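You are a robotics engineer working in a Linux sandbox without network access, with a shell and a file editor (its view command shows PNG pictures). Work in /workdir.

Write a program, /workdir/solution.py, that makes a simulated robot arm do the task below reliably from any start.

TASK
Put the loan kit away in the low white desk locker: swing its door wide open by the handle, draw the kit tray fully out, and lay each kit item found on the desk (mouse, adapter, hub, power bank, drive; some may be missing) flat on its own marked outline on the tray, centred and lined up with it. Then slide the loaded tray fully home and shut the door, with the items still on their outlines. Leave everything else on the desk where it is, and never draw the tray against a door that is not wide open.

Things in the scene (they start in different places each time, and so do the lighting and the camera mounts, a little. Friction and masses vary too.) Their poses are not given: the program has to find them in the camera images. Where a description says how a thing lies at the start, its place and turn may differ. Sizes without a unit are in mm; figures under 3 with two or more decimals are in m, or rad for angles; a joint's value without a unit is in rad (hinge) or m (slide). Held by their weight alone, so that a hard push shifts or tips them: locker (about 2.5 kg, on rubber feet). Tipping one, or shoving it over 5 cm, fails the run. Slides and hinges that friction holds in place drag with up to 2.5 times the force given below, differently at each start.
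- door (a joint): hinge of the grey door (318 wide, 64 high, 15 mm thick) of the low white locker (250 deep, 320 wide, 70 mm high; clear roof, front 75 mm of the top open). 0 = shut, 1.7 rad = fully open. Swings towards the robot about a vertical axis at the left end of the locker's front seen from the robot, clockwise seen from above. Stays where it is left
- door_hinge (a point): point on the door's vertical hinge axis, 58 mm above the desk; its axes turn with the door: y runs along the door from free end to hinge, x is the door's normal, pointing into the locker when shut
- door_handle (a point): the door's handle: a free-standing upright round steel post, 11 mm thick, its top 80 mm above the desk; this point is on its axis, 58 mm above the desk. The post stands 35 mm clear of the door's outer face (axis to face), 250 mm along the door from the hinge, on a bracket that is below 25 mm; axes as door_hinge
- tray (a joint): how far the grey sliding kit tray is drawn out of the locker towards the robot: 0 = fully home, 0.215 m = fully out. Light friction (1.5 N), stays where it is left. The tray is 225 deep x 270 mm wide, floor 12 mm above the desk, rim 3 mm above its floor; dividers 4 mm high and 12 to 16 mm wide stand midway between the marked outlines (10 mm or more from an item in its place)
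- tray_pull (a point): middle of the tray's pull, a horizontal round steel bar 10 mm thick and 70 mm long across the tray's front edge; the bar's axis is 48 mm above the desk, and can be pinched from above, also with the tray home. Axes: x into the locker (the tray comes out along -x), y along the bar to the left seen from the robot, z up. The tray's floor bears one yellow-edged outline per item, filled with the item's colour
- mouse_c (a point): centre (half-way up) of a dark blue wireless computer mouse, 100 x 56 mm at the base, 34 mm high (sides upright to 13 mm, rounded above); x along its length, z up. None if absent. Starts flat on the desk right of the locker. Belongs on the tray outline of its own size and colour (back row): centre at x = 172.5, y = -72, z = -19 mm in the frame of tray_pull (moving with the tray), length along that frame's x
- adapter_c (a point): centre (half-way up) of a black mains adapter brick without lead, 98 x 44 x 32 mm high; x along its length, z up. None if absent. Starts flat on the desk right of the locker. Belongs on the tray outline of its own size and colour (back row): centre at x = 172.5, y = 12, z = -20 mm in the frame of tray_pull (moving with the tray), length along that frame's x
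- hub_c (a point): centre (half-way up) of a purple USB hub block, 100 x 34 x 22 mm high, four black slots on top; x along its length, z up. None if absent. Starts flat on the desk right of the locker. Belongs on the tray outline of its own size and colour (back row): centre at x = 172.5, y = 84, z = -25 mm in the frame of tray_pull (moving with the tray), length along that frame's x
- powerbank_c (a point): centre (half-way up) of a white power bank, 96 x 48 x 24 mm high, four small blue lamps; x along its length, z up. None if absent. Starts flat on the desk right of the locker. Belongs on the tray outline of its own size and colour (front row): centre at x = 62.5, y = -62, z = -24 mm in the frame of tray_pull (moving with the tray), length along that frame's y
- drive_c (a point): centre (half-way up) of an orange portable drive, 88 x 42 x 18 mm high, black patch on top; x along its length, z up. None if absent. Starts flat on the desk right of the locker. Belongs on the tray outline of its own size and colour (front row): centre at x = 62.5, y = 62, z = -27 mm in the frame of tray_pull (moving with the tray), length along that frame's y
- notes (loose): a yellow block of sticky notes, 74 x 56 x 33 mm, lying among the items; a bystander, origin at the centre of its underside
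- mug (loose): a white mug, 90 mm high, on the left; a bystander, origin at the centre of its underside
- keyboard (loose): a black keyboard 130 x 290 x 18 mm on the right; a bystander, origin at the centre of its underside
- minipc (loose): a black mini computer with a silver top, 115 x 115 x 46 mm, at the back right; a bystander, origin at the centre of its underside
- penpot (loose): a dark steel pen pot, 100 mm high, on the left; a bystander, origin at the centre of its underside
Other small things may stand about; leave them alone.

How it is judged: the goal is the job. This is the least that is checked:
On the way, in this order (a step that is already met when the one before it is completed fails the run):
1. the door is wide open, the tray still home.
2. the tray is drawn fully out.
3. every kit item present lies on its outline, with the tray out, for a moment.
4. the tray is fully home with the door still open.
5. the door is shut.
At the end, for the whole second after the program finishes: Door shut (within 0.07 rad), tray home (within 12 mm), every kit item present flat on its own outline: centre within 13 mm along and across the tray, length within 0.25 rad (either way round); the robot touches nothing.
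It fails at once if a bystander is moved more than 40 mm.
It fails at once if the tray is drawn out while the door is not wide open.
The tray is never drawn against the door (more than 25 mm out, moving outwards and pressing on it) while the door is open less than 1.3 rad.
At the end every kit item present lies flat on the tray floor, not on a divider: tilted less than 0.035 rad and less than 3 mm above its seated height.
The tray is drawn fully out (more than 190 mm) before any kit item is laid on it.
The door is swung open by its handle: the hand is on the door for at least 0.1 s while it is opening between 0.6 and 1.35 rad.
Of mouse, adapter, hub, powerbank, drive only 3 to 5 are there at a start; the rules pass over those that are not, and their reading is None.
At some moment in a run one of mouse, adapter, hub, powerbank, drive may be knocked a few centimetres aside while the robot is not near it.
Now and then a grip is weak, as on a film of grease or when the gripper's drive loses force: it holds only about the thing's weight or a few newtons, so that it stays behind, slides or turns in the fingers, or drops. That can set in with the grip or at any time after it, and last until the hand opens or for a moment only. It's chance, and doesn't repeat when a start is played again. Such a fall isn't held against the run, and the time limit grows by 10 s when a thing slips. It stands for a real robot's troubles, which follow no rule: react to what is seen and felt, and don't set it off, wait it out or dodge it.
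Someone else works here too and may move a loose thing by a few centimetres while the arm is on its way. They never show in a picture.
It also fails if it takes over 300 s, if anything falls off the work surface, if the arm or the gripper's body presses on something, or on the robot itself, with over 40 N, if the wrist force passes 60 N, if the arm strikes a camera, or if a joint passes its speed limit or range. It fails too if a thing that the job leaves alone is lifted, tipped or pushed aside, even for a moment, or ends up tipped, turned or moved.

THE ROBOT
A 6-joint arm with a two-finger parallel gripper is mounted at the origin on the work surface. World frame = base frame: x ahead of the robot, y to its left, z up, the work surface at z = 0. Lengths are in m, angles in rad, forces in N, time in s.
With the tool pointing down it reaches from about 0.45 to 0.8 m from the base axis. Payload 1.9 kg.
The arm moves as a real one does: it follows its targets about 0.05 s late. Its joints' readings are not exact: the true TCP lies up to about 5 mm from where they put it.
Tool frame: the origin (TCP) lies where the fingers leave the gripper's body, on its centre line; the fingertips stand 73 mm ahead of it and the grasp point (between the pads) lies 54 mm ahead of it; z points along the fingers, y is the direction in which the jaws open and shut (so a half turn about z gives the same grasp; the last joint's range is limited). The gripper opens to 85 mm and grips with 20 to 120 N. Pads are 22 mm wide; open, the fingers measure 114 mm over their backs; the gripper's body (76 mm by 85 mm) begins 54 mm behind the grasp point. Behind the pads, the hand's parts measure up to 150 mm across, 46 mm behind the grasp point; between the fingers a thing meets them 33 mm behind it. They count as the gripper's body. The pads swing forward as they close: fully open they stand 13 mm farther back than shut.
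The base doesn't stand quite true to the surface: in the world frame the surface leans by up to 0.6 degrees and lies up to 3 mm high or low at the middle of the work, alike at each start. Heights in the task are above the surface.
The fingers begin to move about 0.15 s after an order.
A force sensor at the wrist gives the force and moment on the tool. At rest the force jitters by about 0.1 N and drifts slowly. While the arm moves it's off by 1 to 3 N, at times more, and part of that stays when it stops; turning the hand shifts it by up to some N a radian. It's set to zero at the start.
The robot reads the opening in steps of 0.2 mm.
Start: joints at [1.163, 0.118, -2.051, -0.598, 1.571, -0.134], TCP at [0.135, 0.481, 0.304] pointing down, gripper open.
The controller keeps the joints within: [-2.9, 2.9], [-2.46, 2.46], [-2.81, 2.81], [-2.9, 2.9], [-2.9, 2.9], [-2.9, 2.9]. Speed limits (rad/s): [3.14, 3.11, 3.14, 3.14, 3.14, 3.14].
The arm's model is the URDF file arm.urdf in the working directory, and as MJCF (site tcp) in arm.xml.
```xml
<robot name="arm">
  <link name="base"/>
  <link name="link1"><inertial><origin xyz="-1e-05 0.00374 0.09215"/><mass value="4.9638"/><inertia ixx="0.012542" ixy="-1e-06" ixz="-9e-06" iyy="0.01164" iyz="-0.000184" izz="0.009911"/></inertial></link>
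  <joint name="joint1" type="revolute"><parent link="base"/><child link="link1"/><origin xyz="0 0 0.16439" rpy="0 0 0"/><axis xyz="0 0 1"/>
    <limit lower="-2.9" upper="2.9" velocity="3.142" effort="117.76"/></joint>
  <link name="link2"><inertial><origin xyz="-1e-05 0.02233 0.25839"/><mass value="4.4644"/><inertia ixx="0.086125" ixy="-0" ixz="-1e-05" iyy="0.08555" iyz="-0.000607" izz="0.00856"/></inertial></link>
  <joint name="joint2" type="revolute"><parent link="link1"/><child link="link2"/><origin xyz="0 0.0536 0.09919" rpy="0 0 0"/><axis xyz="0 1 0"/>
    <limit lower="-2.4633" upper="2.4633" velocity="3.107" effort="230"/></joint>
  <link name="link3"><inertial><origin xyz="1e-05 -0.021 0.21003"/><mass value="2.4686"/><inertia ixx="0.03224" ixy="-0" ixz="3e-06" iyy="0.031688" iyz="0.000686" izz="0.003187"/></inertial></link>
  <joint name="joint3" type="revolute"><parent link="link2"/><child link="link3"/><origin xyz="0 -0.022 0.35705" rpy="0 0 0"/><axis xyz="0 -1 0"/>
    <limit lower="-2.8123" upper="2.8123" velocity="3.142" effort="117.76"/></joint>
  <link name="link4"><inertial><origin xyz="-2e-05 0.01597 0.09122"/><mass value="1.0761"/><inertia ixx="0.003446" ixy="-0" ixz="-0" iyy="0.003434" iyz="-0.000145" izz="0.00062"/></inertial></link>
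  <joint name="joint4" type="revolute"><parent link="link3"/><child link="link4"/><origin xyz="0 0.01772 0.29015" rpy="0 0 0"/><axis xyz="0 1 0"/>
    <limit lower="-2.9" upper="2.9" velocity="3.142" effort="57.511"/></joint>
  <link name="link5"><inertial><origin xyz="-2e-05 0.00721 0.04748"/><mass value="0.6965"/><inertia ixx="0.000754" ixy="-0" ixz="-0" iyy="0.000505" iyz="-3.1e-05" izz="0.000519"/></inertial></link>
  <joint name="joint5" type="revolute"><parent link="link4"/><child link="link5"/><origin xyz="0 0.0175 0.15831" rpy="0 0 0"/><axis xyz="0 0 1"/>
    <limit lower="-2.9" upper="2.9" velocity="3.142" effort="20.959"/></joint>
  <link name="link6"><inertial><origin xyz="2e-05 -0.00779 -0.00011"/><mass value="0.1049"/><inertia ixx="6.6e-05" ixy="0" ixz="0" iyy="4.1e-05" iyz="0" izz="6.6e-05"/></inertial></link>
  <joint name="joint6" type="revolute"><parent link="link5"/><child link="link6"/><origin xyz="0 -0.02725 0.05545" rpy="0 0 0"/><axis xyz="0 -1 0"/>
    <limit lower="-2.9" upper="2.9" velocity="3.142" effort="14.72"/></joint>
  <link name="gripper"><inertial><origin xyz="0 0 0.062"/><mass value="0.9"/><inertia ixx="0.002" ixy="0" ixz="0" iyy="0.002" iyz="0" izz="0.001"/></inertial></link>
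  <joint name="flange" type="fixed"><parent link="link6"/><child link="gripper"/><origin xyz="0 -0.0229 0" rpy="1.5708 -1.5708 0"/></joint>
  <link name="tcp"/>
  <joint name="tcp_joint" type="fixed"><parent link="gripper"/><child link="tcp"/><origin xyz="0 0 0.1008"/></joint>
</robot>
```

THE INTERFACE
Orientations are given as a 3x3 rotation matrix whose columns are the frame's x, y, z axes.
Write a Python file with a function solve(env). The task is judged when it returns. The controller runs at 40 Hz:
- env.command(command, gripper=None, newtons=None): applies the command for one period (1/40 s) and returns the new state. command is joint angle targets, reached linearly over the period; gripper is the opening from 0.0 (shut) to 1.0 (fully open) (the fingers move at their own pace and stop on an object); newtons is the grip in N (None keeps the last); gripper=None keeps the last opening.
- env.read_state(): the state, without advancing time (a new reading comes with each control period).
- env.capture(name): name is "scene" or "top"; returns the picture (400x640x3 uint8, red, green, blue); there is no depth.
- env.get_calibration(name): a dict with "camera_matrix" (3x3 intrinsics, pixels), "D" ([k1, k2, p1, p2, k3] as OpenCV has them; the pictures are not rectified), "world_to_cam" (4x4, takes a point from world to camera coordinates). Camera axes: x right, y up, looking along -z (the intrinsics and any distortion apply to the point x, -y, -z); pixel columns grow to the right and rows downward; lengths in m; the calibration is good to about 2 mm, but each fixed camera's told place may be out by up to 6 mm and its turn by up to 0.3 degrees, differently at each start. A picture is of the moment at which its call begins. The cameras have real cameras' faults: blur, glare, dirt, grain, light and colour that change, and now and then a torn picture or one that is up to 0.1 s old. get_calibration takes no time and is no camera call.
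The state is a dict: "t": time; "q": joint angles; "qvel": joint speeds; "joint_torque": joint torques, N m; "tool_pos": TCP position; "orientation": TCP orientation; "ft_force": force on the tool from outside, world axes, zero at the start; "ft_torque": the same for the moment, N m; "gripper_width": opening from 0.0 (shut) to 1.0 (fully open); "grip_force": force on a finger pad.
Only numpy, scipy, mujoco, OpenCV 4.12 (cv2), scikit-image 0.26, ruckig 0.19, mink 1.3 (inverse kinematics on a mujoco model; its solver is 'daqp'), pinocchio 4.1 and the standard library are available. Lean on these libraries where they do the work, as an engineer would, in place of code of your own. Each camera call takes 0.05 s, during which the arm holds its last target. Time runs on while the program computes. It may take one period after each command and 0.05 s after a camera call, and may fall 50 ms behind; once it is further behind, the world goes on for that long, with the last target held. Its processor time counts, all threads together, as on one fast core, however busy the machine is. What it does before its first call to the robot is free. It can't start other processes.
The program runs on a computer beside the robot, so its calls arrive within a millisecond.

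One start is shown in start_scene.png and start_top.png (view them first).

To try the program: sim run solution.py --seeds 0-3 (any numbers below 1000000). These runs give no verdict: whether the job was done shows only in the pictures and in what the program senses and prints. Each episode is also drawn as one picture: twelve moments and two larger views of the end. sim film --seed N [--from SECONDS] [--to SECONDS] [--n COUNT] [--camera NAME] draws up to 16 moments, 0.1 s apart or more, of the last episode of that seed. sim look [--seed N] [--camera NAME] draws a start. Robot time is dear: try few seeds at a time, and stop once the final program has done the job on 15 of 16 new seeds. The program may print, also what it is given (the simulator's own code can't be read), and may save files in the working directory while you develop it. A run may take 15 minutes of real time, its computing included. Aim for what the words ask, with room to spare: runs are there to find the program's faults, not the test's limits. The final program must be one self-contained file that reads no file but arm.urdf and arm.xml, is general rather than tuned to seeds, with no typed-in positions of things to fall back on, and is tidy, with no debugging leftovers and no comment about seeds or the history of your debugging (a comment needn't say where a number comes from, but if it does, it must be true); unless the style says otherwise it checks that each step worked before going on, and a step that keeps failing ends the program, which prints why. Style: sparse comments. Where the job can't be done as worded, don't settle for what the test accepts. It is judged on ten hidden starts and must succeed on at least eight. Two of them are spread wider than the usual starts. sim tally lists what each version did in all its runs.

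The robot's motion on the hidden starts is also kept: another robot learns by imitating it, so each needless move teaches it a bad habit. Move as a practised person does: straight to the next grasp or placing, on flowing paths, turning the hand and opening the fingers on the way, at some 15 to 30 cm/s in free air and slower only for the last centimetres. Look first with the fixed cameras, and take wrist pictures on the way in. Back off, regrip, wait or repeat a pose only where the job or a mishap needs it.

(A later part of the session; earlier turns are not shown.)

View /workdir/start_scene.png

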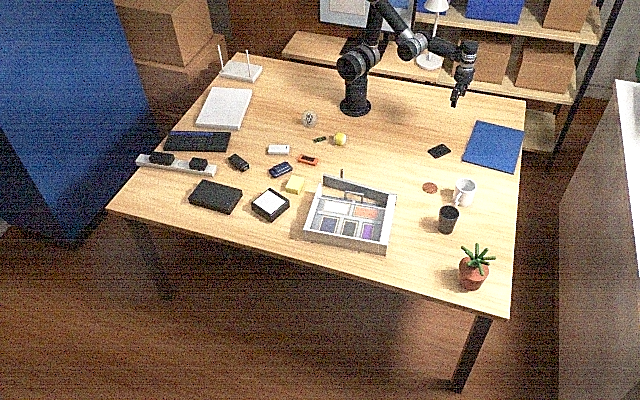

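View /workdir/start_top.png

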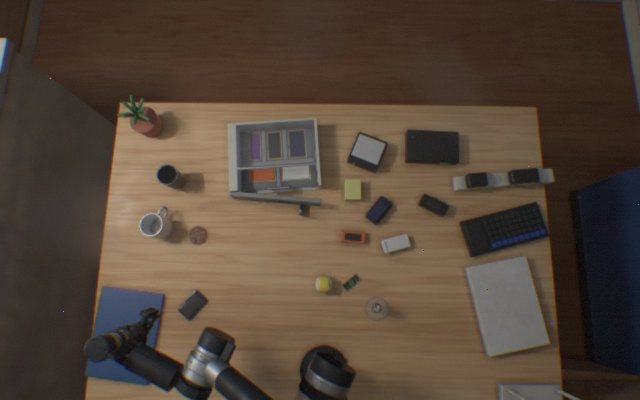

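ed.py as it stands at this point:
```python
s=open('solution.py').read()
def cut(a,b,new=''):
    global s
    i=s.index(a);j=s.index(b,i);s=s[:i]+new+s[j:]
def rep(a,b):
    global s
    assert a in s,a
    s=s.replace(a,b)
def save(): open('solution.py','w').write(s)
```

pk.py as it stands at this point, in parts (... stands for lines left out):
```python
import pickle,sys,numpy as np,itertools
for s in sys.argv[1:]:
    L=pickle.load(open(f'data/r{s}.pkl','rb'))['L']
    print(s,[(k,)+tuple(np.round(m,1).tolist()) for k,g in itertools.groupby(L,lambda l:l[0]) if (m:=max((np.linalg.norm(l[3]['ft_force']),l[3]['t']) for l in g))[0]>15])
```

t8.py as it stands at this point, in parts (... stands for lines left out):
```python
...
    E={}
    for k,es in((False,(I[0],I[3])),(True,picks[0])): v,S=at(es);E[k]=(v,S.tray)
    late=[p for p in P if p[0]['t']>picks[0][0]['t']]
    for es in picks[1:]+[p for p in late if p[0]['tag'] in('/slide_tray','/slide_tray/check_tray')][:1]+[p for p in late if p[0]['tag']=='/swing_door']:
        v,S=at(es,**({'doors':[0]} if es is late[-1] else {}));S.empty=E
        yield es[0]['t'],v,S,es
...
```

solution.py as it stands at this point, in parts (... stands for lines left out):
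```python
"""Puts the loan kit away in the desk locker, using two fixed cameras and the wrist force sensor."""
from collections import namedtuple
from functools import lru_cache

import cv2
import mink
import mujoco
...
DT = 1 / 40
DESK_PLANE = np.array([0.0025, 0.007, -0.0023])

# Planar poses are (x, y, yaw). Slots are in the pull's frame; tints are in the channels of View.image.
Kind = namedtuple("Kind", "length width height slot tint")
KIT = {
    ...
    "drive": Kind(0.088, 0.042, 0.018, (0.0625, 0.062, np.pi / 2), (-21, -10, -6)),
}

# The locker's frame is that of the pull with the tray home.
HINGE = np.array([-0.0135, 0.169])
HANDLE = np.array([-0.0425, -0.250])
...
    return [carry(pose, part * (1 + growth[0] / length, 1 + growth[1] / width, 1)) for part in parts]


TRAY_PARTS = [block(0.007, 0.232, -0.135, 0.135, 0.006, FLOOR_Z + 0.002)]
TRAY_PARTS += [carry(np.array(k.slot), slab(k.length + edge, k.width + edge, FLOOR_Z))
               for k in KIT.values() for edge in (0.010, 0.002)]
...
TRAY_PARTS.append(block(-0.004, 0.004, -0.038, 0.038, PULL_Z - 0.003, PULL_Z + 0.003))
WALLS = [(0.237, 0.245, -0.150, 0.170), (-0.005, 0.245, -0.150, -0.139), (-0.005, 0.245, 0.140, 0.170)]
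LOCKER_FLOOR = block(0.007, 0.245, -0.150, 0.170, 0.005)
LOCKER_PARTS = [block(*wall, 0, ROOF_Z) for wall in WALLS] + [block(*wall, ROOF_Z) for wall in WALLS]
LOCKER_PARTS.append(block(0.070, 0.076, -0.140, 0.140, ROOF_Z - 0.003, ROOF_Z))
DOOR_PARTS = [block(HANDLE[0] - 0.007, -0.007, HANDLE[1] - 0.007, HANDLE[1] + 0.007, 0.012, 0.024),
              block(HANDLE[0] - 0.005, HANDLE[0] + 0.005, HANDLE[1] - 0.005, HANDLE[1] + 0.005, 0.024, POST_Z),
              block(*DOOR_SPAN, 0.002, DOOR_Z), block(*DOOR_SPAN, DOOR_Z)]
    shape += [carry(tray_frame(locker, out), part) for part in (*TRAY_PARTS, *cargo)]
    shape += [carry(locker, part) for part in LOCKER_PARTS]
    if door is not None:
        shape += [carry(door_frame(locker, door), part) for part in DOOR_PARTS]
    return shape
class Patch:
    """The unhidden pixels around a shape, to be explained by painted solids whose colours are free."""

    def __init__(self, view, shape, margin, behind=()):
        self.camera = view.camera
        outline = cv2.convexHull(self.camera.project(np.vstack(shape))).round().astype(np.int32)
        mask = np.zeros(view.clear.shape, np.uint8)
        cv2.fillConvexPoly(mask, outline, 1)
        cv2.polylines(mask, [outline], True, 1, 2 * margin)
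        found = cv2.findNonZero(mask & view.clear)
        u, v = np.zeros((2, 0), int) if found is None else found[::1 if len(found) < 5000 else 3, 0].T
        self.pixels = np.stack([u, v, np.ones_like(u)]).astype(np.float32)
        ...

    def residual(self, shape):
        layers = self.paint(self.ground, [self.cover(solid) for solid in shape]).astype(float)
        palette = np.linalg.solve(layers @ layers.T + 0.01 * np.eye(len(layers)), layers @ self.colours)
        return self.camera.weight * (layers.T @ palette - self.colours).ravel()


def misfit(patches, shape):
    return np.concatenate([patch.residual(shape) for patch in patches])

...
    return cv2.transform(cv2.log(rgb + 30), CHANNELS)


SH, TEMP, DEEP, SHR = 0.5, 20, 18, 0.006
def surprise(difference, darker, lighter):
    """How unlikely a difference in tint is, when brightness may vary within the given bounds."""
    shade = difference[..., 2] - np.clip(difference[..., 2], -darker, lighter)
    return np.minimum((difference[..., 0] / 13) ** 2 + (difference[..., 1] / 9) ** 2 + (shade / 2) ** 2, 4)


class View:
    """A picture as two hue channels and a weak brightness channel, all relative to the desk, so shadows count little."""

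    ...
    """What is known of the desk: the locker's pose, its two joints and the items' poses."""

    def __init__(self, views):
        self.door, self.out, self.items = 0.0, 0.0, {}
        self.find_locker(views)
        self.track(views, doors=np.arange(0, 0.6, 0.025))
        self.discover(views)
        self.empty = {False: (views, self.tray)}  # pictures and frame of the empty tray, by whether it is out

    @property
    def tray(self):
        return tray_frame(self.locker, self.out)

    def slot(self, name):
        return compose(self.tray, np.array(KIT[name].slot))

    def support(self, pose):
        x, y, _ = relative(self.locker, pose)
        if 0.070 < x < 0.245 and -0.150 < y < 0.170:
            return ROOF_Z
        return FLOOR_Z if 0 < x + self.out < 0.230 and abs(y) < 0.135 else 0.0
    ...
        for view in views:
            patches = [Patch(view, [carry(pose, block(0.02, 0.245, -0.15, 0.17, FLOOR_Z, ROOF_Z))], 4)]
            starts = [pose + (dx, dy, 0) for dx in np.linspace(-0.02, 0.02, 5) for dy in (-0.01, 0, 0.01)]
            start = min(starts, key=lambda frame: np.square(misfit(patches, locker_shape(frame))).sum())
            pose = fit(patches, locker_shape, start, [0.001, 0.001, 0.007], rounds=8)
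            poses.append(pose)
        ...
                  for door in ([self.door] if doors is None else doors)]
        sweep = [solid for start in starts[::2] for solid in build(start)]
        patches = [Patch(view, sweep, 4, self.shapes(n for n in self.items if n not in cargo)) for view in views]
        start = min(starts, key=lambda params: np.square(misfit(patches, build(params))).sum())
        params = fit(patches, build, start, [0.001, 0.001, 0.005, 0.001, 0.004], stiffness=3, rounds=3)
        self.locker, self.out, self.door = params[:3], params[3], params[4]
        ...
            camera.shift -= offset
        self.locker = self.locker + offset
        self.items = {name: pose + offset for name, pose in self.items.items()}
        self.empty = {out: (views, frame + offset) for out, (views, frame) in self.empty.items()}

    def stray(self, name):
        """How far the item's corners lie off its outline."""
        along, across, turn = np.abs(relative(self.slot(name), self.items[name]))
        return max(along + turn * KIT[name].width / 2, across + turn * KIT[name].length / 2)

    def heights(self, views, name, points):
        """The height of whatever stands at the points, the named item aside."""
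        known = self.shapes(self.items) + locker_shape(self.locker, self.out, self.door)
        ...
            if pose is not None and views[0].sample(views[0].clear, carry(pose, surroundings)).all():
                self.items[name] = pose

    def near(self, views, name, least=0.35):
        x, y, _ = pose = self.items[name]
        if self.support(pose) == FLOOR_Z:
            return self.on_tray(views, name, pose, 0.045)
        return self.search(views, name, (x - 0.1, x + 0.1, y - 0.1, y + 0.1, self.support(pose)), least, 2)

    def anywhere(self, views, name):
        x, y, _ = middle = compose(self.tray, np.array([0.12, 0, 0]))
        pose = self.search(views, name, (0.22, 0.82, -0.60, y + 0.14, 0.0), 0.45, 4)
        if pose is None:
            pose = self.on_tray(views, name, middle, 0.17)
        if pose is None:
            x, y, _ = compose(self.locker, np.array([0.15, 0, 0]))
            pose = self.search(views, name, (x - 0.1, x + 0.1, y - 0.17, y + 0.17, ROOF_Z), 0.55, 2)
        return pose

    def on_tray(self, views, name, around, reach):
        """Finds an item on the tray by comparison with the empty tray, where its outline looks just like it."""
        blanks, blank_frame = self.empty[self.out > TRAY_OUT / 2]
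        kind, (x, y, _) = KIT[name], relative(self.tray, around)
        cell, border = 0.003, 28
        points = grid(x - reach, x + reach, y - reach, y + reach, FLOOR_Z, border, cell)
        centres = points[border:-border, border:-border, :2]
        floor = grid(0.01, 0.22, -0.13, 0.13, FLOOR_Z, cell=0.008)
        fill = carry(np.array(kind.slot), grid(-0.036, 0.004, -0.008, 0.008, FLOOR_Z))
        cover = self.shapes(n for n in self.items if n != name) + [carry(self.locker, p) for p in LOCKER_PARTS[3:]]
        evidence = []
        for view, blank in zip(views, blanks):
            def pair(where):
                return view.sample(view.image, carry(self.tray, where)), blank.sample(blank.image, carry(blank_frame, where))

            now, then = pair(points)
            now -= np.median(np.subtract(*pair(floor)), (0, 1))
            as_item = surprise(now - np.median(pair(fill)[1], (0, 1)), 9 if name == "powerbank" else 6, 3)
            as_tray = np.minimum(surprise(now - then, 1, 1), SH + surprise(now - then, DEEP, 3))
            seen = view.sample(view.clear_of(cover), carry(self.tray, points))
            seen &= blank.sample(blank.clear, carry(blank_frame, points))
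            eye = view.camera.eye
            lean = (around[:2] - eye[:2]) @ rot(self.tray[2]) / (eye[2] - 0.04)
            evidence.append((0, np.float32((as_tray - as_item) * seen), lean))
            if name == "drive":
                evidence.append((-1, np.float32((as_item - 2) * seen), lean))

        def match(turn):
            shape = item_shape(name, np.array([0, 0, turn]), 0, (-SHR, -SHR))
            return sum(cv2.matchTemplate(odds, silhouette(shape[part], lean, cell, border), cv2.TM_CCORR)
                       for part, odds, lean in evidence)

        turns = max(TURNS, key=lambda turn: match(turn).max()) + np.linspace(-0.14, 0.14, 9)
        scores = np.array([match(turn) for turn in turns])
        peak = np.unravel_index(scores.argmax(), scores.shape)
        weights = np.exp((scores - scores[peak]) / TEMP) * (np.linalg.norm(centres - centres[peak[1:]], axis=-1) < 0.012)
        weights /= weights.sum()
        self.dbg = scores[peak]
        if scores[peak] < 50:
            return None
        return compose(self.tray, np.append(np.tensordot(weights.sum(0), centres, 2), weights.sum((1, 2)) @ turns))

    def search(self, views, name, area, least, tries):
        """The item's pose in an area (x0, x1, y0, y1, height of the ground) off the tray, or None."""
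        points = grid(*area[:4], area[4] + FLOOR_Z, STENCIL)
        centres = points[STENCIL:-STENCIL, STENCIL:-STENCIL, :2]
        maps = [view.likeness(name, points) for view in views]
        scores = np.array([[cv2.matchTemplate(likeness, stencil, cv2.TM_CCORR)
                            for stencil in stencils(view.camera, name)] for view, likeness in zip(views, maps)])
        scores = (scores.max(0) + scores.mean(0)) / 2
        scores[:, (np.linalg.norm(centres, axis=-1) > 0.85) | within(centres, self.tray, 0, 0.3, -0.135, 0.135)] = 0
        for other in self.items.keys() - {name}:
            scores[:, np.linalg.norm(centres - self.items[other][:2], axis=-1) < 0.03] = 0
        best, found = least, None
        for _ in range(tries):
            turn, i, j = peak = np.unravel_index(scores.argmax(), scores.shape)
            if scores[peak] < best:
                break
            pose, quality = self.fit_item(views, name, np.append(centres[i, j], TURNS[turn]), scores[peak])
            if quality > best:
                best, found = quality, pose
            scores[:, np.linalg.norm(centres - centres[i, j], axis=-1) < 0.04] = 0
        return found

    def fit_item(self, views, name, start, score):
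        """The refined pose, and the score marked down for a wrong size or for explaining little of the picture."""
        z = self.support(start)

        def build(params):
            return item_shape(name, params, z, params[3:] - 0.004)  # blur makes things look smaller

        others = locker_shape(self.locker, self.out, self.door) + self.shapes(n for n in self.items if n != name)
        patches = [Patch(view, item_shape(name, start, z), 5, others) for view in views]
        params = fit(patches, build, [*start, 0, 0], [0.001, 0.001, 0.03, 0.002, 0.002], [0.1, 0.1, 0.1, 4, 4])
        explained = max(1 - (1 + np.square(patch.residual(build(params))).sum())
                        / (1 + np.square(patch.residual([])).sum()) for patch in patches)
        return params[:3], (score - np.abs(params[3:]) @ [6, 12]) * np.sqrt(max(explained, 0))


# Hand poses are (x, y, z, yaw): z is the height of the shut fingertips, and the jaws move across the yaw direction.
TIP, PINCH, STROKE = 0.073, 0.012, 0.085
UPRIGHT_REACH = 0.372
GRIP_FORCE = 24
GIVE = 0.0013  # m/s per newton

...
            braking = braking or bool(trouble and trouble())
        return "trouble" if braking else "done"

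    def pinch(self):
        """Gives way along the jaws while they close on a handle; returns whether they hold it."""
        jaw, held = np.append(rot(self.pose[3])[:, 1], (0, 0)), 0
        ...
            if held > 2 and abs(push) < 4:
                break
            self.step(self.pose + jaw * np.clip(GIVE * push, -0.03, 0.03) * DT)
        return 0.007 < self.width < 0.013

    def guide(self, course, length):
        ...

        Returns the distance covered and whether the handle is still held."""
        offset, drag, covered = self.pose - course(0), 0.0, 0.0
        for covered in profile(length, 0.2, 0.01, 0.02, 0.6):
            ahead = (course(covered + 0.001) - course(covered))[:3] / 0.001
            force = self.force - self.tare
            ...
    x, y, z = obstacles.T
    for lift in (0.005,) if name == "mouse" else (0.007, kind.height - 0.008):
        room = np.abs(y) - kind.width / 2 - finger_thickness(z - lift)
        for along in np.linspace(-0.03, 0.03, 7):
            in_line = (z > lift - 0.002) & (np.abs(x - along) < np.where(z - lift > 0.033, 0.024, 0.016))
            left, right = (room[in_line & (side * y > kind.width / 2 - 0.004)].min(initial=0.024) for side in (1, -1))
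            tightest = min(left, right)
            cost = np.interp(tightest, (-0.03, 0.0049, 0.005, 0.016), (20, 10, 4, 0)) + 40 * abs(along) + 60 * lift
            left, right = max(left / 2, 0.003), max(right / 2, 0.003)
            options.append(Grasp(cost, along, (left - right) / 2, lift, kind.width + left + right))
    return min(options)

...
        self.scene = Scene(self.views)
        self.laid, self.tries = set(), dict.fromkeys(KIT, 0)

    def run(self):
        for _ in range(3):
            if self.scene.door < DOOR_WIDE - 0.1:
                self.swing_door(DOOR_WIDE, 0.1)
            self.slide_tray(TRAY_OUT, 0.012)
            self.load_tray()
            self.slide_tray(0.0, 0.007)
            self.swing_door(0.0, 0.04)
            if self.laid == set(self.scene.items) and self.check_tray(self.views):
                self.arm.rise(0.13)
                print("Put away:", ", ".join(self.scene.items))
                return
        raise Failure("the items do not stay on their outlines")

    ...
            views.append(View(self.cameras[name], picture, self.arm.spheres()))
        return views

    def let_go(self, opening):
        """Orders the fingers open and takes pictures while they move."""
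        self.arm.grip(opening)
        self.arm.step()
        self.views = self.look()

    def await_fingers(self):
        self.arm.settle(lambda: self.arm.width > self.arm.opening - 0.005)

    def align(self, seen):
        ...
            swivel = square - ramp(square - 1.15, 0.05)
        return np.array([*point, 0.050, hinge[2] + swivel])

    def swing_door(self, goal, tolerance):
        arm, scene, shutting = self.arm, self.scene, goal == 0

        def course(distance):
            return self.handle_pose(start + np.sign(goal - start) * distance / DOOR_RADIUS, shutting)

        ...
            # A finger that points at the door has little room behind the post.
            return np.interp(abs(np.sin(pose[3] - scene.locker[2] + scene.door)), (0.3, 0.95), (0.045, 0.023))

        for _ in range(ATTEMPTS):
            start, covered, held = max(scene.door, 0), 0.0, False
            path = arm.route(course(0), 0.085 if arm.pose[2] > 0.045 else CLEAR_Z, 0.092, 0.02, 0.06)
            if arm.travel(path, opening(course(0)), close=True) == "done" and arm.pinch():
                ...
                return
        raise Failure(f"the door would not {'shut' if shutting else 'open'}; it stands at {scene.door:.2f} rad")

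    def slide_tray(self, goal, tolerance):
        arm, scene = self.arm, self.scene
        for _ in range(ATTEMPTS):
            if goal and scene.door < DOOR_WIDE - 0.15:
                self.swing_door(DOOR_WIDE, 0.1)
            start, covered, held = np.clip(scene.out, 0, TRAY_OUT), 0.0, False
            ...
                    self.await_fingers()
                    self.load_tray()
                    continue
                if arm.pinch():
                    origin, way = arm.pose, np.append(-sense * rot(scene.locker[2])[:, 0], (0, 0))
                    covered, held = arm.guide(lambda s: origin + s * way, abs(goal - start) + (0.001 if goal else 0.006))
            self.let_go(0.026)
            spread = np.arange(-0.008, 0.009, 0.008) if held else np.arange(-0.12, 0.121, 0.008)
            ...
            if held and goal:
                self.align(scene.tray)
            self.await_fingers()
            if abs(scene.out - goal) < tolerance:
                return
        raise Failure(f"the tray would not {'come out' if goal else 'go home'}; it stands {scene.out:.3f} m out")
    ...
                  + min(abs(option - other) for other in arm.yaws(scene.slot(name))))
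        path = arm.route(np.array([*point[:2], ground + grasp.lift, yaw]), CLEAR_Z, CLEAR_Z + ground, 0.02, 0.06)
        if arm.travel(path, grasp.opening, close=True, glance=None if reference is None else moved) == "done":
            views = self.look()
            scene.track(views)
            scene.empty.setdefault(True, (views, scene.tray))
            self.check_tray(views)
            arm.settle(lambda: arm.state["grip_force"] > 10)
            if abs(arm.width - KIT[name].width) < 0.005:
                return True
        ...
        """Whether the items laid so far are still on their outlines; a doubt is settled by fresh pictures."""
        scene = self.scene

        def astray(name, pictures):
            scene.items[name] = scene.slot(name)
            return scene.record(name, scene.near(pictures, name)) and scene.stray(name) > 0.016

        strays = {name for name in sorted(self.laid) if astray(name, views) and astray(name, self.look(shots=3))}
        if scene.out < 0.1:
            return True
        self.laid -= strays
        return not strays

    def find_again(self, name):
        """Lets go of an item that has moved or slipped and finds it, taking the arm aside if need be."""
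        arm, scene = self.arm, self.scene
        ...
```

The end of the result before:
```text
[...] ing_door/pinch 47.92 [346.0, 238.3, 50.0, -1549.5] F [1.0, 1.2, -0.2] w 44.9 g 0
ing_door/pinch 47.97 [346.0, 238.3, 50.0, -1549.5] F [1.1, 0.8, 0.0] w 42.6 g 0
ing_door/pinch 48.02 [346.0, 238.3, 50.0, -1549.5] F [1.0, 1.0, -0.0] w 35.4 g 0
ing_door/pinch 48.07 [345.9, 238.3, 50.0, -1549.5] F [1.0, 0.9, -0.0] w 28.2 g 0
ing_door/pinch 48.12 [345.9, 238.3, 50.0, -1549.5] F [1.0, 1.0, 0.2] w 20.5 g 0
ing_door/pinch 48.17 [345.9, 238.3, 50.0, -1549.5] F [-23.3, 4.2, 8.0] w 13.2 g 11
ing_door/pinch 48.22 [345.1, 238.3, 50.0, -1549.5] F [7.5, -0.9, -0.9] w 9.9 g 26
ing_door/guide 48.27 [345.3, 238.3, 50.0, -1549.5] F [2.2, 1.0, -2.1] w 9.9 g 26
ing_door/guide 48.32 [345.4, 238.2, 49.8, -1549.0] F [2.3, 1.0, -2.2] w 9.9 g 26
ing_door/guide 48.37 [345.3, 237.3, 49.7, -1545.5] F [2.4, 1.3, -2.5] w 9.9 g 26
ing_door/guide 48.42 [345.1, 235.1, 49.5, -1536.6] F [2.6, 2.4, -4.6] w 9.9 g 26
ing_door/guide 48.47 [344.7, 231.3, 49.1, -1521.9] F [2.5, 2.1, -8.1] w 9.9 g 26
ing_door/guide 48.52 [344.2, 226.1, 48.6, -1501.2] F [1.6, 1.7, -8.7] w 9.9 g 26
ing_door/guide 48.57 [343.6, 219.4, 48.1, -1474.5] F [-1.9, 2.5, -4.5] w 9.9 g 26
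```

```bash
cd /workdir; python3 - <<'E'
from ed import *
rep("TRAY_PARTS = [block(0.007",'''def shadow(solid, slant):
    ground = solid[:, 2].min()
    return np.column_stack([solid[:, :2] + (solid[:, 2:] - ground) * slant, np.full(len(solid), ground)])


TRAY_PARTS = [block(0.007''')
rep("def __init__(self, view, shape, margin, behind=()):","def __init__(self, view, shape, margin, behind=(), usable=1):")
rep("mask & view.clear)","mask & view.clear & usable)")
rep("def misfit(",'''class TrayPatch(Patch):
    """Pixels explained as the picture of the empty tray, a shadow, and an item of roughly its outline's colour."""
    SCALE = np.array([1, 1, 2])

    def __init__(self, view, blank, usable, shape, shadows, colour):
        super().__init__(view, shape, 10, usable=usable)
        u, v, _ = self.pixels.astype(int)
        self.blank, self.colours, self.colour = (c * self.SCALE for c in (blank[v, u], self.colours, colour))
        self.shade = np.max([np.zeros(len(u))] + [self.cover(solid) for solid in shadows], 0)

    def residual(self, shape):
        shade, *parts = [self.cover(solid) for solid in shape] or [self.shade]
        layers = self.paint(self.ground, [np.maximum(shade, self.shade)] + parts).astype(float)
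        body, count = len(self.ground) + 1, len(self.colours)
        target = self.colours - self.blank * (1 - layers[body:].sum(0))[:, None]
        if parts:
            layers = np.column_stack([layers, 8 * np.eye(len(layers))[body]])
            target = np.vstack([target, 8 * self.colour])
        error = unexplained(layers, target)
        error[:count] /= (1 + np.square(error[:count]).sum(1, keepdims=True) / 150) ** 0.25
        return self.camera.weight * error.ravel()


def unexplained(layers, colours):
    palette = np.linalg.solve(layers @ layers.T + 0.01 * np.eye(len(layers)), layers @ colours)
    return layers.T @ palette - colours


def cost(patches, shape):
    return np.square(misfit(patches, shape)).sum()


def misfit(''')
cut("        palette = np.linalg.solve(layers @ layers.T + 0.01 * np.eye(len(layers)), layers @ self.colours)","\n\nclass TrayPatch","        return self.camera.weight * unexplained(layers, self.colours).ravel()\n")
rep("np.square(misfit(patches, locker_shape(frame))).sum()","cost(patches, locker_shape(frame))")
rep("np.square(misfit(patches, build(params))).sum()","cost(patches, build(params))")
rep("SH, TEMP, DEEP, SHR = 0.5, 20, 18, 0.006\n","")
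cut("        self.door, self.out, self.items = 0.0","    @property\n    def tray",'''        self.door, self.out, self.items = 0.0, 0.0, {}
        self.slant = np.zeros(2)  # how far shadows fall per unit of height
        self.blanks = {}
        self.find_locker(views)
        self.track(views, doors=np.arange(0, 0.6, 0.025))
        self.discover(views)
        if not self.items:
            raise Failure("no kit item is to be seen")
        self.find_slant(views[0])
        self.keep_blank(views)

    @property
    def stage(self):
        return "out" if self.out > TRAY_OUT / 2 else "open" if self.door > DOOR_OPEN / 2 else "shut"

''')
cut("    def stray(","    def heights(",'''    def astray(self, name):
        allowed = np.array(KIT[name].slack) + (0 if self.stage == "out" else (0.005 * np.cos(KIT[name].slot[2]), 0.002))
        return (np.abs(relative(self.slot(name), self.items[name])) > (*allowed, 0.18)).any()

    def keep_blank(self, views):
        """Keeps the first pictures of each stage, in which the tray is still empty."""
        self.blanks.setdefault(self.stage, [(view, self.tray_pixel(view)) for view in views])

    def tray_pixel(self, view):
        return view.camera.project(carry(self.tray, [0.12, 0, FLOOR_Z]))

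    def find_slant(self, view):
        shapes = [item_shape(name, pose, 0, (-0.003, -0.003)) for name, pose in self.items.items()]
        patches = [Patch(view, shape, 12) for shape in shapes]
        slants = [length * rot(turn)[:, 0] for length in (0.5, 0.9, 1.4) for turn in 2 * TURNS]
        self.slant = min(slants, key=lambda slant: sum(
            cost([patch], [shadow(shape[0], slant)] + shape) for patch, shape in zip(patches, shapes)))

    def shaded(self, name, pose, z, growth=(-0.003, -0.003)):
        shape = item_shape(name, pose, z, growth)
        return [shadow(shape[0], self.slant)] + shape

''')
rep("        self.empty = {out: (views, frame + offset) for out, (views, frame) in self.empty.items()}\n","")
cut("    def near(","# Hand poses",'''    def near(self, views, name, least=0.35):
        x, y, _ = pose = self.items[name]
        if self.support(pose) == FLOOR_Z:
            pose, gain = self.fit_on_tray(self.comparisons(views, name), name, pose)
            return pose if gain > 0 else None
        return self.search(views, name, (x - 0.1, x + 0.1, y - 0.1, y + 0.1, self.support(pose)), least, 2)

    def anywhere(self, views, name):
        pose = self.search(views, name, (0.22, 0.82, -0.60, self.locker[1] + 0.14, 0.0), 0.5, 4)
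        if pose is None:
            pose = self.search_tray(views, name)
        if pose is None:
            x, y, _ = compose(self.locker, np.array([0.15, 0, 0]))
            pose = self.search(views, name, (x - 0.1, x + 0.1, y - 0.17, y + 0.17, ROOF_Z), 0.55, 2)
        return pose

    def candidates(self, views, name, maps, points, allowed):
        """Yields the rough poses at which the maps of the points look most like the item, with their scores."""
        inner = (slice(STENCIL, -STENCIL),) * 2
        centres = points[inner][..., :2]
        scores = np.array([[cv2.matchTemplate(np.float32(likeness), stencil, cv2.TM_CCORR)
                            for stencil in stencils(view.camera, name)] for view, likeness in zip(views, maps)])
        scores = (scores.max(0) + scores.mean(0)) / 2 * allowed[inner]
        for other in self.items.keys() - {name}:
            scores[:, np.linalg.norm(centres - self.items[other][:2], axis=-1) < 0.03] = 0
        while True:
            turn, i, j = peak = np.unravel_index(scores.argmax(), scores.shape)
            yield np.append(centres[i, j], TURNS[turn]), scores[peak]
            scores[:, np.linalg.norm(centres - centres[i, j], axis=-1) < 0.04] = 0

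    def search(self, views, name, area, least, tries):
        """The item's pose in an area (x0, x1, y0, y1, height of the ground) off the tray, or None."""
        points = grid(*area[:4], area[4] + FLOOR_Z, STENCIL)
        allowed = (np.linalg.norm(points, axis=-1) < 0.85) & ~within(points, self.tray, 0, 0.3, -0.135, 0.135)
        maps = [view.likeness(name, points) for view in views]
        best, found = least, None
        for start, score in islice(self.candidates(views, name, maps, points, allowed), tries):
            if score > best:
                pose, quality = self.fit_item(views, name, start, score)
                if quality > best:
                    best, found = quality, pose
        return found

    def fit_item(self, views, name, start, score):
        """The refined pose, and the score marked down for a wrong size or for explaining little of the picture."""
        z = self.support(start)

        def build(params):
            shape = self.shaded(name, params, z, params[3:] - 0.004)  # blur makes things look smaller
            return shape if self.slant.any() else shape[1:]

        others = locker_shape(self.locker, self.out, self.door) + self.shapes(n for n in self.items if n != name)
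        patches = [Patch(view, item_shape(name, start, z), 5, others) for view in views]
        params = fit(patches, build, [*start, 0, 0], [0.001, 0.001, 0.03, 0.002, 0.002], [0.1, 0.1, 0.1, 4, 4])
        explained = max(1 - (1 + cost([patch], build(params))) / (1 + cost([patch], [])) for patch in patches)
        return params[:3], (score - np.abs(params[3:]) @ [6, 12]) * np.sqrt(max(explained, 0))

    def comparisons(self, views, name):
        """For each view: itself, the empty tray's picture, the pixels fit to compare, and the outline's colour."""
        cover = self.shapes(n for n in self.items if n != name) + [carry(self.locker, p) for p in LOCKER_TOPS]
        fill = carry(self.slot(name), grid(-0.036, 0.004, -0.008, 0.008, FLOOR_Z))
        result = []
        for view, (blank, pixel) in zip(views, self.blanks[self.stage]):
            drift = np.column_stack([np.eye(2), self.tray_pixel(view) - pixel])
            image, clear = (cv2.warpAffine(layer, drift, layer.shape[1::-1]) for layer in (blank.image, blank.clear))
            back_wall = [carry(self.locker, LOCKER_PARTS[0])] if view.camera.eye[0] > self.locker[0] else []
            colour = np.median(view.sample(image, fill), (0, 1))
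            result.append((view, image, clear & view.clear_of(cover + back_wall), colour))
        return result

    def search_tray(self, views, name):
        """An item looks just like its outline, so it is sought by what differs from the empty tray."""
        comparisons = self.comparisons(views, name)
        x, y, _ = compose(self.tray, np.array([0.13, 0, 0]))
        points, maps = grid(x - 0.18, x + 0.18, y - 0.19, y + 0.19, 2 * FLOOR_Z, STENCIL), []
        for view, blank, usable, colour in comparisons:
            now, then = view.sample(view.image, points), view.sample(blank, points)
            as_tray = np.minimum(surprise(now - then, 1), 0.15 + surprise(now - then, 14))
            maps.append((0.5 + 0.5 * as_tray) * (1 - surprise((now - colour) / 1.5, 5)) * view.sample(usable, points))
        found = self.candidates(views, name, maps, points, within(points, self.tray, -0.04, 0.28, -0.18, 0.16))
        pose, gain = max((self.fit_on_tray(comparisons, name, start) for start, _ in islice(found, 4)),
                         key=lambda result: result[1])
        return pose if gain > 0.1 else None

    def fit_on_tray(self, comparisons, name, around):
        """The item's pose near a given one, and the share of the change to the empty tray that it explains."""
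        def build(pose):
            return self.shaded(name, pose, FLOOR_Z)

        shadows = [self.shaded(other, pose, self.support(pose))[0] for other, pose in self.items.items() if other != name]
        patches = [TrayPatch(view, blank, usable, item_shape(name, around, FLOOR_Z), shadows, colour)
                   for view, blank, usable, colour in comparisons]
        starts = [around] + [compose(around, np.append(reach * rot(k * np.pi / 4)[:, 0], 0))
                             for reach in (0.012, 0.026) for k in range(8)]
        pose = fit(patches, build, min(starts, key=lambda start: cost(patches, build(start))), [0.001, 0.001, 0.02], 2)
        return pose, 1 - (1 + cost(patches, build(pose))) / (1 + cost(patches, []))


''')
rep("from functools import lru_cache\n","from functools import lru_cache\nfrom itertools import islice\n")
cut("LOCKER_PARTS = [","DOOR_PARTS",'''LOCKER_TOPS = [block(*wall, ROOF_Z) for wall in WALLS] + [block(0.070, 0.076, -0.140, 0.140, ROOF_Z - 0.003, ROOF_Z)]
LOCKER_PARTS = [block(*wall, 0, ROOF_Z) for wall in WALLS] + LOCKER_TOPS
''')
cut("def surprise(","class View",'''def surprise(difference, darker):
    """How unlikely, from 0 to 1, a difference in tint is when it may be `darker` by so much."""
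    shade = difference[..., 2] - np.clip(difference[..., 2], -darker, 2)
    return np.minimum((difference[..., 0] / 26) ** 2 + (difference[..., 1] / 18) ** 2 + (shade / 4) ** 2, 1)


''')
cut("# Planar poses","# The locker's frame",'''# Planar poses are (x, y, yaw). Slots are in the pull's frame and tints in the channels of View.image. An item seen
# more than its slack (along, across) off its outline is laid again; dark ones blend with their shadows and get more.
Kind = namedtuple("Kind", "length width height slot tint slack")
KIT = {
    "mouse": Kind(0.100, 0.056, 0.034, (0.1725, -0.072, 0), (52, -12, -16), (0.012, 0.009)),
    "adapter": Kind(0.098, 0.044, 0.032, (0.1725, 0.012, 0), (34, -3, -20), (0.015, 0.018)),
    "hub": Kind(0.100, 0.034, 0.022, (0.1725, 0.084, 0), (47, -38, -8), (0.010, 0.009)),
    "powerbank": Kind(0.096, 0.048, 0.024, (0.0625, -0.062, np.pi / 2), (35, -3, 8), (0.010, 0.009)),
    "drive": Kind(0.088, 0.042, 0.018, (0.0625, 0.062, np.pi / 2), (-21, -10, -6), (0.010, 0.009)),
}

''')
# job
rep("for along in np.linspace(-0.03, 0.03, 7):","for along in np.linspace(-0.02, 0.02, 5) * (1 if lift < 0.011 else 0.4):")
rep("cost = np.interp(tightest","penalty = np.interp(tightest");rep("Grasp(cost, along","Grasp(penalty, along")
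rep("            scene.empty.setdefault(True, (views, scene.tray))\n            self.check_tray(views)\n","            scene.keep_blank(views)\n            if not ground:\n                self.check_tray(views)\n")
cut("    def run(self)","    def look(",'''    def run(self):
        for _ in range(3):
            self.slide_tray(TRAY_OUT)
            self.load_tray()
            self.slide_tray(0.0)
            if self.swing_door(0.0) and self.check_tray(self.views):
                self.arm.rise(0.13)
                print("Put away:", ", ".join(self.scene.items))
                return
        raise Failure("the items do not stay on their outlines")

''')
cut("    def swing_door(","        def course",'''    def swing_door(self, goal):
        """Returns False, leaving the door open, if an item turns out to be off its outline."""
        arm, scene, shutting = self.arm, self.scene, goal == 0

''')
cut("        for _ in range(ATTEMPTS):\n            start, covered, held = max(","    def slide_tray",'''        for attempt in range(ATTEMPTS):
            start, covered, held, missed = max(scene.door, 0), 0.0, False, False
            path = arm.route(course(0), 0.085 if arm.pose[2] > 0.045 else CLEAR_Z, 0.092, 0.02, 0.06)
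            if arm.travel(path, opening(course(0)), close=True) == "done":
                missed = not arm.pinch(0.011)
                if shutting and start > 1.4 and not self.check_tray(self.survey()):
                    self.let_go(min(opening(arm.pose), 0.028))
                    self.await_fingers()
                    return False
                if not missed:
                    if not shutting and start < 0.4:
                        self.survey()
                        start = max(scene.door, 0)
                        self.align(course(0))
                    covered, held = arm.guide(course, abs(goal - start) * DOOR_RADIUS + 0.002 * shutting)
            scene.door = start + np.sign(goal - start) * covered / DOOR_RADIUS
            self.let_go(min(opening(arm.pose), 0.028))
            spread = np.arange(-0.06, 0.07, 0.03) if held else np.arange(-0.45, 0.46, 0.03)
            scene.track(self.views, doors=np.clip(scene.door + spread, 0, DOOR_OPEN))
            self.await_fingers()
            if scene.door < 0.05 if shutting else scene.door > goal - 0.1:
                scene.keep_blank(self.views)
                return True
            if missed and not shutting and start < 0.4:
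                # The cameras are out. Fingers that close beside the post nudge it away from themselves.
                side = np.sign(start - scene.door) if abs(scene.door - start) > 0.008 else (-1) ** attempt * (1 + attempt)
                scene.shift(self.cameras.values(), 0.009 * np.clip(side, -2, 2) * rot(arm.pose[3])[:, 0])
        raise Failure(f"the door would not {'shut' if shutting else 'open'}; it stands at {scene.door:.2f} rad")

''')
rep("def slide_tray(self, goal, tolerance):","def slide_tray(self, goal):");rep("self.swing_door(DOOR_WIDE, 0.1)","self.swing_door(DOOR_WIDE)")
rep("abs(scene.out - goal) < tolerance","abs(scene.out - goal) < 0.01")
rep("if arm.pinch():","if arm.pinch(0.010):")
rep("def pinch(self):","def pinch(self, thickness):");rep("return 0.007 < self.width < 0.013","return abs(self.width - thickness) < 0.002")
rep("(0.001 if goal else 0.006)","(0.002 if goal else 0.004)")
rep("profile(length, 0.2, 0.01, 0.02, 0.6)","profile(length, 0.2, 0.009, 0.018, 0.6)")
rep("    def let_go(",'''    def survey(self):
        views = self.look()
        self.scene.track(views)
        self.scene.keep_blank(views)
        return views

    def let_go(''')
rep("            views = self.look()\n            scene.track(views)\n            scene.keep_blank(views)\n","            views = self.survey()\n")
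cut("        def astray(name","    def find_again",'''        def astray(name, pictures):
            scene.items[name] = scene.slot(name)
            if scene.record(name, scene.near(pictures, name)):
                return scene.astray(name)
            return scene.stage == "out" and scene.record(name, scene.anywhere(pictures, name)) and scene.astray(name)

        strays = {name for name in sorted(self.laid) if astray(name, views) and astray(name, self.look(shots=3))}
        self.laid -= strays
        return not strays

''')
save()
E
cat > t12.py <<'E'
from t8 import *
def cases2(s):
    R=pickle.load(open(f'data/r{s}.pkl','rb'));I=R['I'];first=[e for e in I if e['sc']][:2]
    for e in I[:6]: e['sc']=first[0]['sc'];e['shift']=first[e['n']=='scene']['shift']
    P=[(I[0],I[3])]+[(a,b) for z,a,b in zip(I,I[1:],I[2:]) if a['n']=='top' and b['n']=='scene' and z['n']=='scene']
    B={};sl=None;L=R['L'];T=np.array([l[3]['t'] for l in L])
    for es in P:
        nxt=[e for e in I if e['t']>es[1]['t']+.06]
        S=Scene.__new__(Scene);S.__dict__.update(es[0]['sc']);S.items=dict(S.items);v=[mk(R,e) for e in es];S.blanks=B
        sc=nxt[0]['sc'] if nxt else es[0]['sc']
        S.track(v,outs=[sc['out']],doors=[sc['door']])
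        if sl is None: S.find_slant(v[0]);sl=S.slant
        S.slant=sl
        if S.stage!='out' or 'pick' in es[0]['tag']: S.keep_blank(v)
        yield es[0]['t'],es[0]['tag'],v,S,L[max(0,np.searchsorted(T,es[0]['t'])-1)],L[min(len(L)-1,np.searchsorted(T,es[0]['t']))]
if __name__=='__main__':
  rows=[]
  for s in sys.argv[1:]:
    est={};pick={};res={};plc={};seen=set()
    for t,tag,v,S,l,l2 in cases2(s):
        on=[n for n in S.items if S.support(S.items[n])>0]
        if 'pick' in tag and 'find' not in tag and 'recover' not in tag and l[1][2]<.012:
            n=min(S.items,key=lambda n:np.linalg.norm(S.items[n][:2]-l[1][:2]));pick[n]=(l[1],l2[3]['tool_pos'],est[n])
        elif tag in('/place','/slide_tray','/place/find_again') and S.stage=='out':
            if tag=='/place': plc[min(S.items,key=lambda n:np.linalg.norm(S.items[n][:2]-l[1][:2]))]=(l[1],l2[3]['tool_pos'])
            for n in S.items:
                if n not in on:
                    sl=S.slant;a=[S.fit_item(w,n,S.items[n],1)[0] for w in(v,v[:1])];S.slant=sl*0;a+=[S.fit_item(w,n,S.items[n],1)[0] for w in(v,v[:1])];S.slant=sl;est[n]=a
        if on and ('pick' in tag or 'door' in tag or tag.startswith('/slide_tray') and S.stage=='out') and 'place' not in tag:
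            o=[]
            for n in on:
                S.items[n]=S.slot(n);p,g=S.fit_on_tray(S.comparisons(v,n),n,S.slot(n));S.items[n]=p
                o.append(f"{n[0]}{(relative(S.slot(n),p)*1000).round().astype(int).tolist()}{g:.2f}{'!!' if S.astray(n) or g<=0 else ''}")
                if n not in res and n in plc: res[n]=p
            if os.environ.get('V') or '!!' in ''.join(o): print(s,'%.1f'%t,tag,S.stage,*o)
    for n in res:
        p,tp,a=pick[n];q,tq=plc[n];u=rot(p[3])[:,0];w=rot(q[3])
        inhand=(res[n][:2]-q[:2])@w
        rows.append([*u,*w[:,0],inhand[1]*1000,*[(inhand[0]-(e[:2]-p[:2])@u)*1000 for e in a]]);print(s,n,np.round(rows[-1],1).tolist(),((tp[:2]-p[:2])*1000).round(1),((tq[:2]-q[:2])*1000).round(1))
  R=np.array(rows)
  for k in range(5,9):
    A=np.vstack([R[:,:4],np.c_[0*R[:,:2],-R[:,3],R[:,2]]]);b=np.r_[R[:,k],R[:,4]];x=np.linalg.lstsq(A,b,rcond=None)[0];print(k,x.round(1),np.sqrt(np.mean(R[:,k]**2)).round(2),(A@x-b)[:len(R)].std().round(2))
E
OPENBLAS_NUM_THREADS=1 python3 t12.py 1 2 3 4 5 6 7
```

```text
1 48.1 /slide_tray/check_tray out m[6, 3, -29]0.21 a[-2, 6, -7]0.56 h[-7, 30, -8]0.83!! p[1, -3, -5]0.39 d[-2, 0, -19]0.53
1 51.9 /slide_tray/pick/recover out m[7, 3, -12]0.16 a[1, 6, 4]0.56 h[-8, 30, 7]0.57!! p[0, -5, -29]0.10 d[-19, 15, -203]0.42!!
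1 55.6 /slide_tray/pick/check_tray out m[6, 3, -7]0.16 a[-2, 6, -2]0.53 h[-7, 30, 2]0.46!! p[1, -4, -10]0.14 d[16, -6, -13]0.33!!
1 hub [1.0, -0.2, 1.0, 0.2, 4.8, 3.1, 2.8, 3.4, 2.9] [-0.3  0.2] [ 0.5 -0. ]
1 drive [0.2, -1.0, 0.2, -1.0, -0.3, 0.2, -0.0, 0.3, -0.0] [-0.3  0.3] [0.4 0. ]
1 adapter [-0.5, -0.9, 1.0, 0.2, 5.7, -2.7, -3.3, -2.9, -3.4] [-0.2  0. ] [ 0.7 -0.1]
1 mouse [1.0, -0.0, 1.0, 0.2, 3.9, 6.3, 6.3, 6.7, 6.7] [-0.1  0.1] [ 0.5 -0.4]
1 powerbank [1.0, 0.0, 0.2, -1.0, 2.6, -1.7, -1.7, -1.7, -1.7] [-0.1  0.1] [ 0.3 -0.2]
2 hub [-0.1, -1.0, 1.0, 0.1, -1.4, 3.3, 3.1, 3.2, 3.0] [-0.2  0.4] [ 1.1 -0.1]
2 drive [0.9, -0.5, 0.1, -1.0, 0.3, 0.7, 0.6, 0.6, 0.6] [-0.6  0.2] [ 0.6 -0.1]
2 mouse [0.3, -1.0, 1.0, 0.1, -3.2, -3.8, -4.4, -4.2, -4.7] [-0.1  0.1] [ 1.2 -0.6]
2 powerbank [0.3, 1.0, -0.1, 1.0, -0.8, 1.2, 0.8, 0.8, 0.6] [-0.1  0.1] [ 0.4 -0.3]
3 45.1 /swing_door shut m[11, -6, 40]0.61 h[3, -4, -4]0.60 p[-2, -4, 54]0.23 d[17, -3, 23]0.65!!
3 hub [-0.6, -0.8, 1.0, 0.1, -2.9, 3.2, 3.6, 3.2, 3.6] [-0.6  0.4] [ 1.1 -0.5]
3 drive [-0.1, 1.0, -0.1, 1.0, -1.3, 5.4, 5.6, 5.3, 5.5] [-0.3  0.2] [ 0.5 -0.3]
3 mouse [0.1, 1.0, 1.0, 0.1, -4.7, 6.2, 6.0, 6.4, 6.3] [-0.1  0.1] [ 1.  -0.7]
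3 powerbank [0.8, -0.6, 0.1, -1.0, 3.1, -1.5, -1.4, -1.0, -0.9] [-0.   0.1] [ 0.5 -0.4]
4 hub [0.9, -0.3, 1.0, 0.1, -2.0, 12.1, 12.0, 11.7, 12.0] [0.  0.5] [ 0.5 -0.2]
4 adapter [0.7, 0.7, 1.0, 0.1, 0.3, 9.4, 9.1, 9.7, 9.5] [-0.3  0.2] [ 1.1 -0.8]
4 mouse [1.0, 0.3, 1.0, 0.1, -2.6, 5.4, 5.4, 5.3, 5.4] [-0.2  0.1] [ 0.6 -0.8]
4 powerbank [0.4, 0.9, -0.1, 1.0, 0.0, 2.9, -2.9, -0.3, -4.9] [-0.4 -0. ] [ 0.  -0.6]
5 drive [1.0, 0.0, 0.1, -1.0, 0.5, 3.2, 3.8, 3.0, 3.6] [-0.4  0. ] [ 0.8 -0.1]
5 adapter [1.0, -0.2, 1.0, 0.1, 1.5, 4.5, 4.7, 4.3, 4.6] [-0.5  0.5] [ 1.  -0.5]
5 mouse [0.9, 0.4, 1.0, 0.1, 0.4, 4.5, 4.8, 5.4, 5.6] [-0.1  0. ] [ 0.9 -0.7]
6 hub [0.1, -1.0, 1.0, 0.1, -1.6, 1.9, 1.9, 1.7, 1.8] [-0.1  0.1] [ 1.1 -0.3]
6 drive [0.2, -1.0, 0.1, -1.0, 0.6, -1.1, -1.1, -1.1, -1.1] [-0.5  0.4] [ 0.8 -0.3]
6 powerbank [0.8, -0.5, 0.1, -1.0, -0.8, 3.2, 3.3, 3.1, 3.2] [-0.2  0.1] [ 0.6 -0.4]
6 adapter [1.0, 0.1, 1.0, 0.1, -8.0, 5.0, 4.4, 4.9, 4.3] [-0.2  0. ] [ 1.  -0.4]
7 hub [-0.5, 0.9, 1.0, 0.1, 2.1, 3.3, 3.2, 3.2, 3.3] [-0.3  0.2] [ 1. -0.]
7 adapter [0.5, 0.9, 1.0, 0.1, -6.3, 0.5, 0.8, 0.7, 0.9] [-0.2  0.3] [0.1 0. ]
7 powerbank [0.2, 1.0, -0.1, 1.0, -0.5, 1.6, 1.5, 1.5, 1.4] [-0.   0.1] [ 0.8 -0.1]
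5 [ 2.5  1.9  2.1 -0.1] 4.49 2.88
6 [ 2.3  1.7  2.  -0.4] 4.49 3.11
7 [ 2.5  1.8  2.1 -0.3] 4.49 2.93
8 [ 2.3  1.6  2.1 -0.4] 4.64 3.28
```

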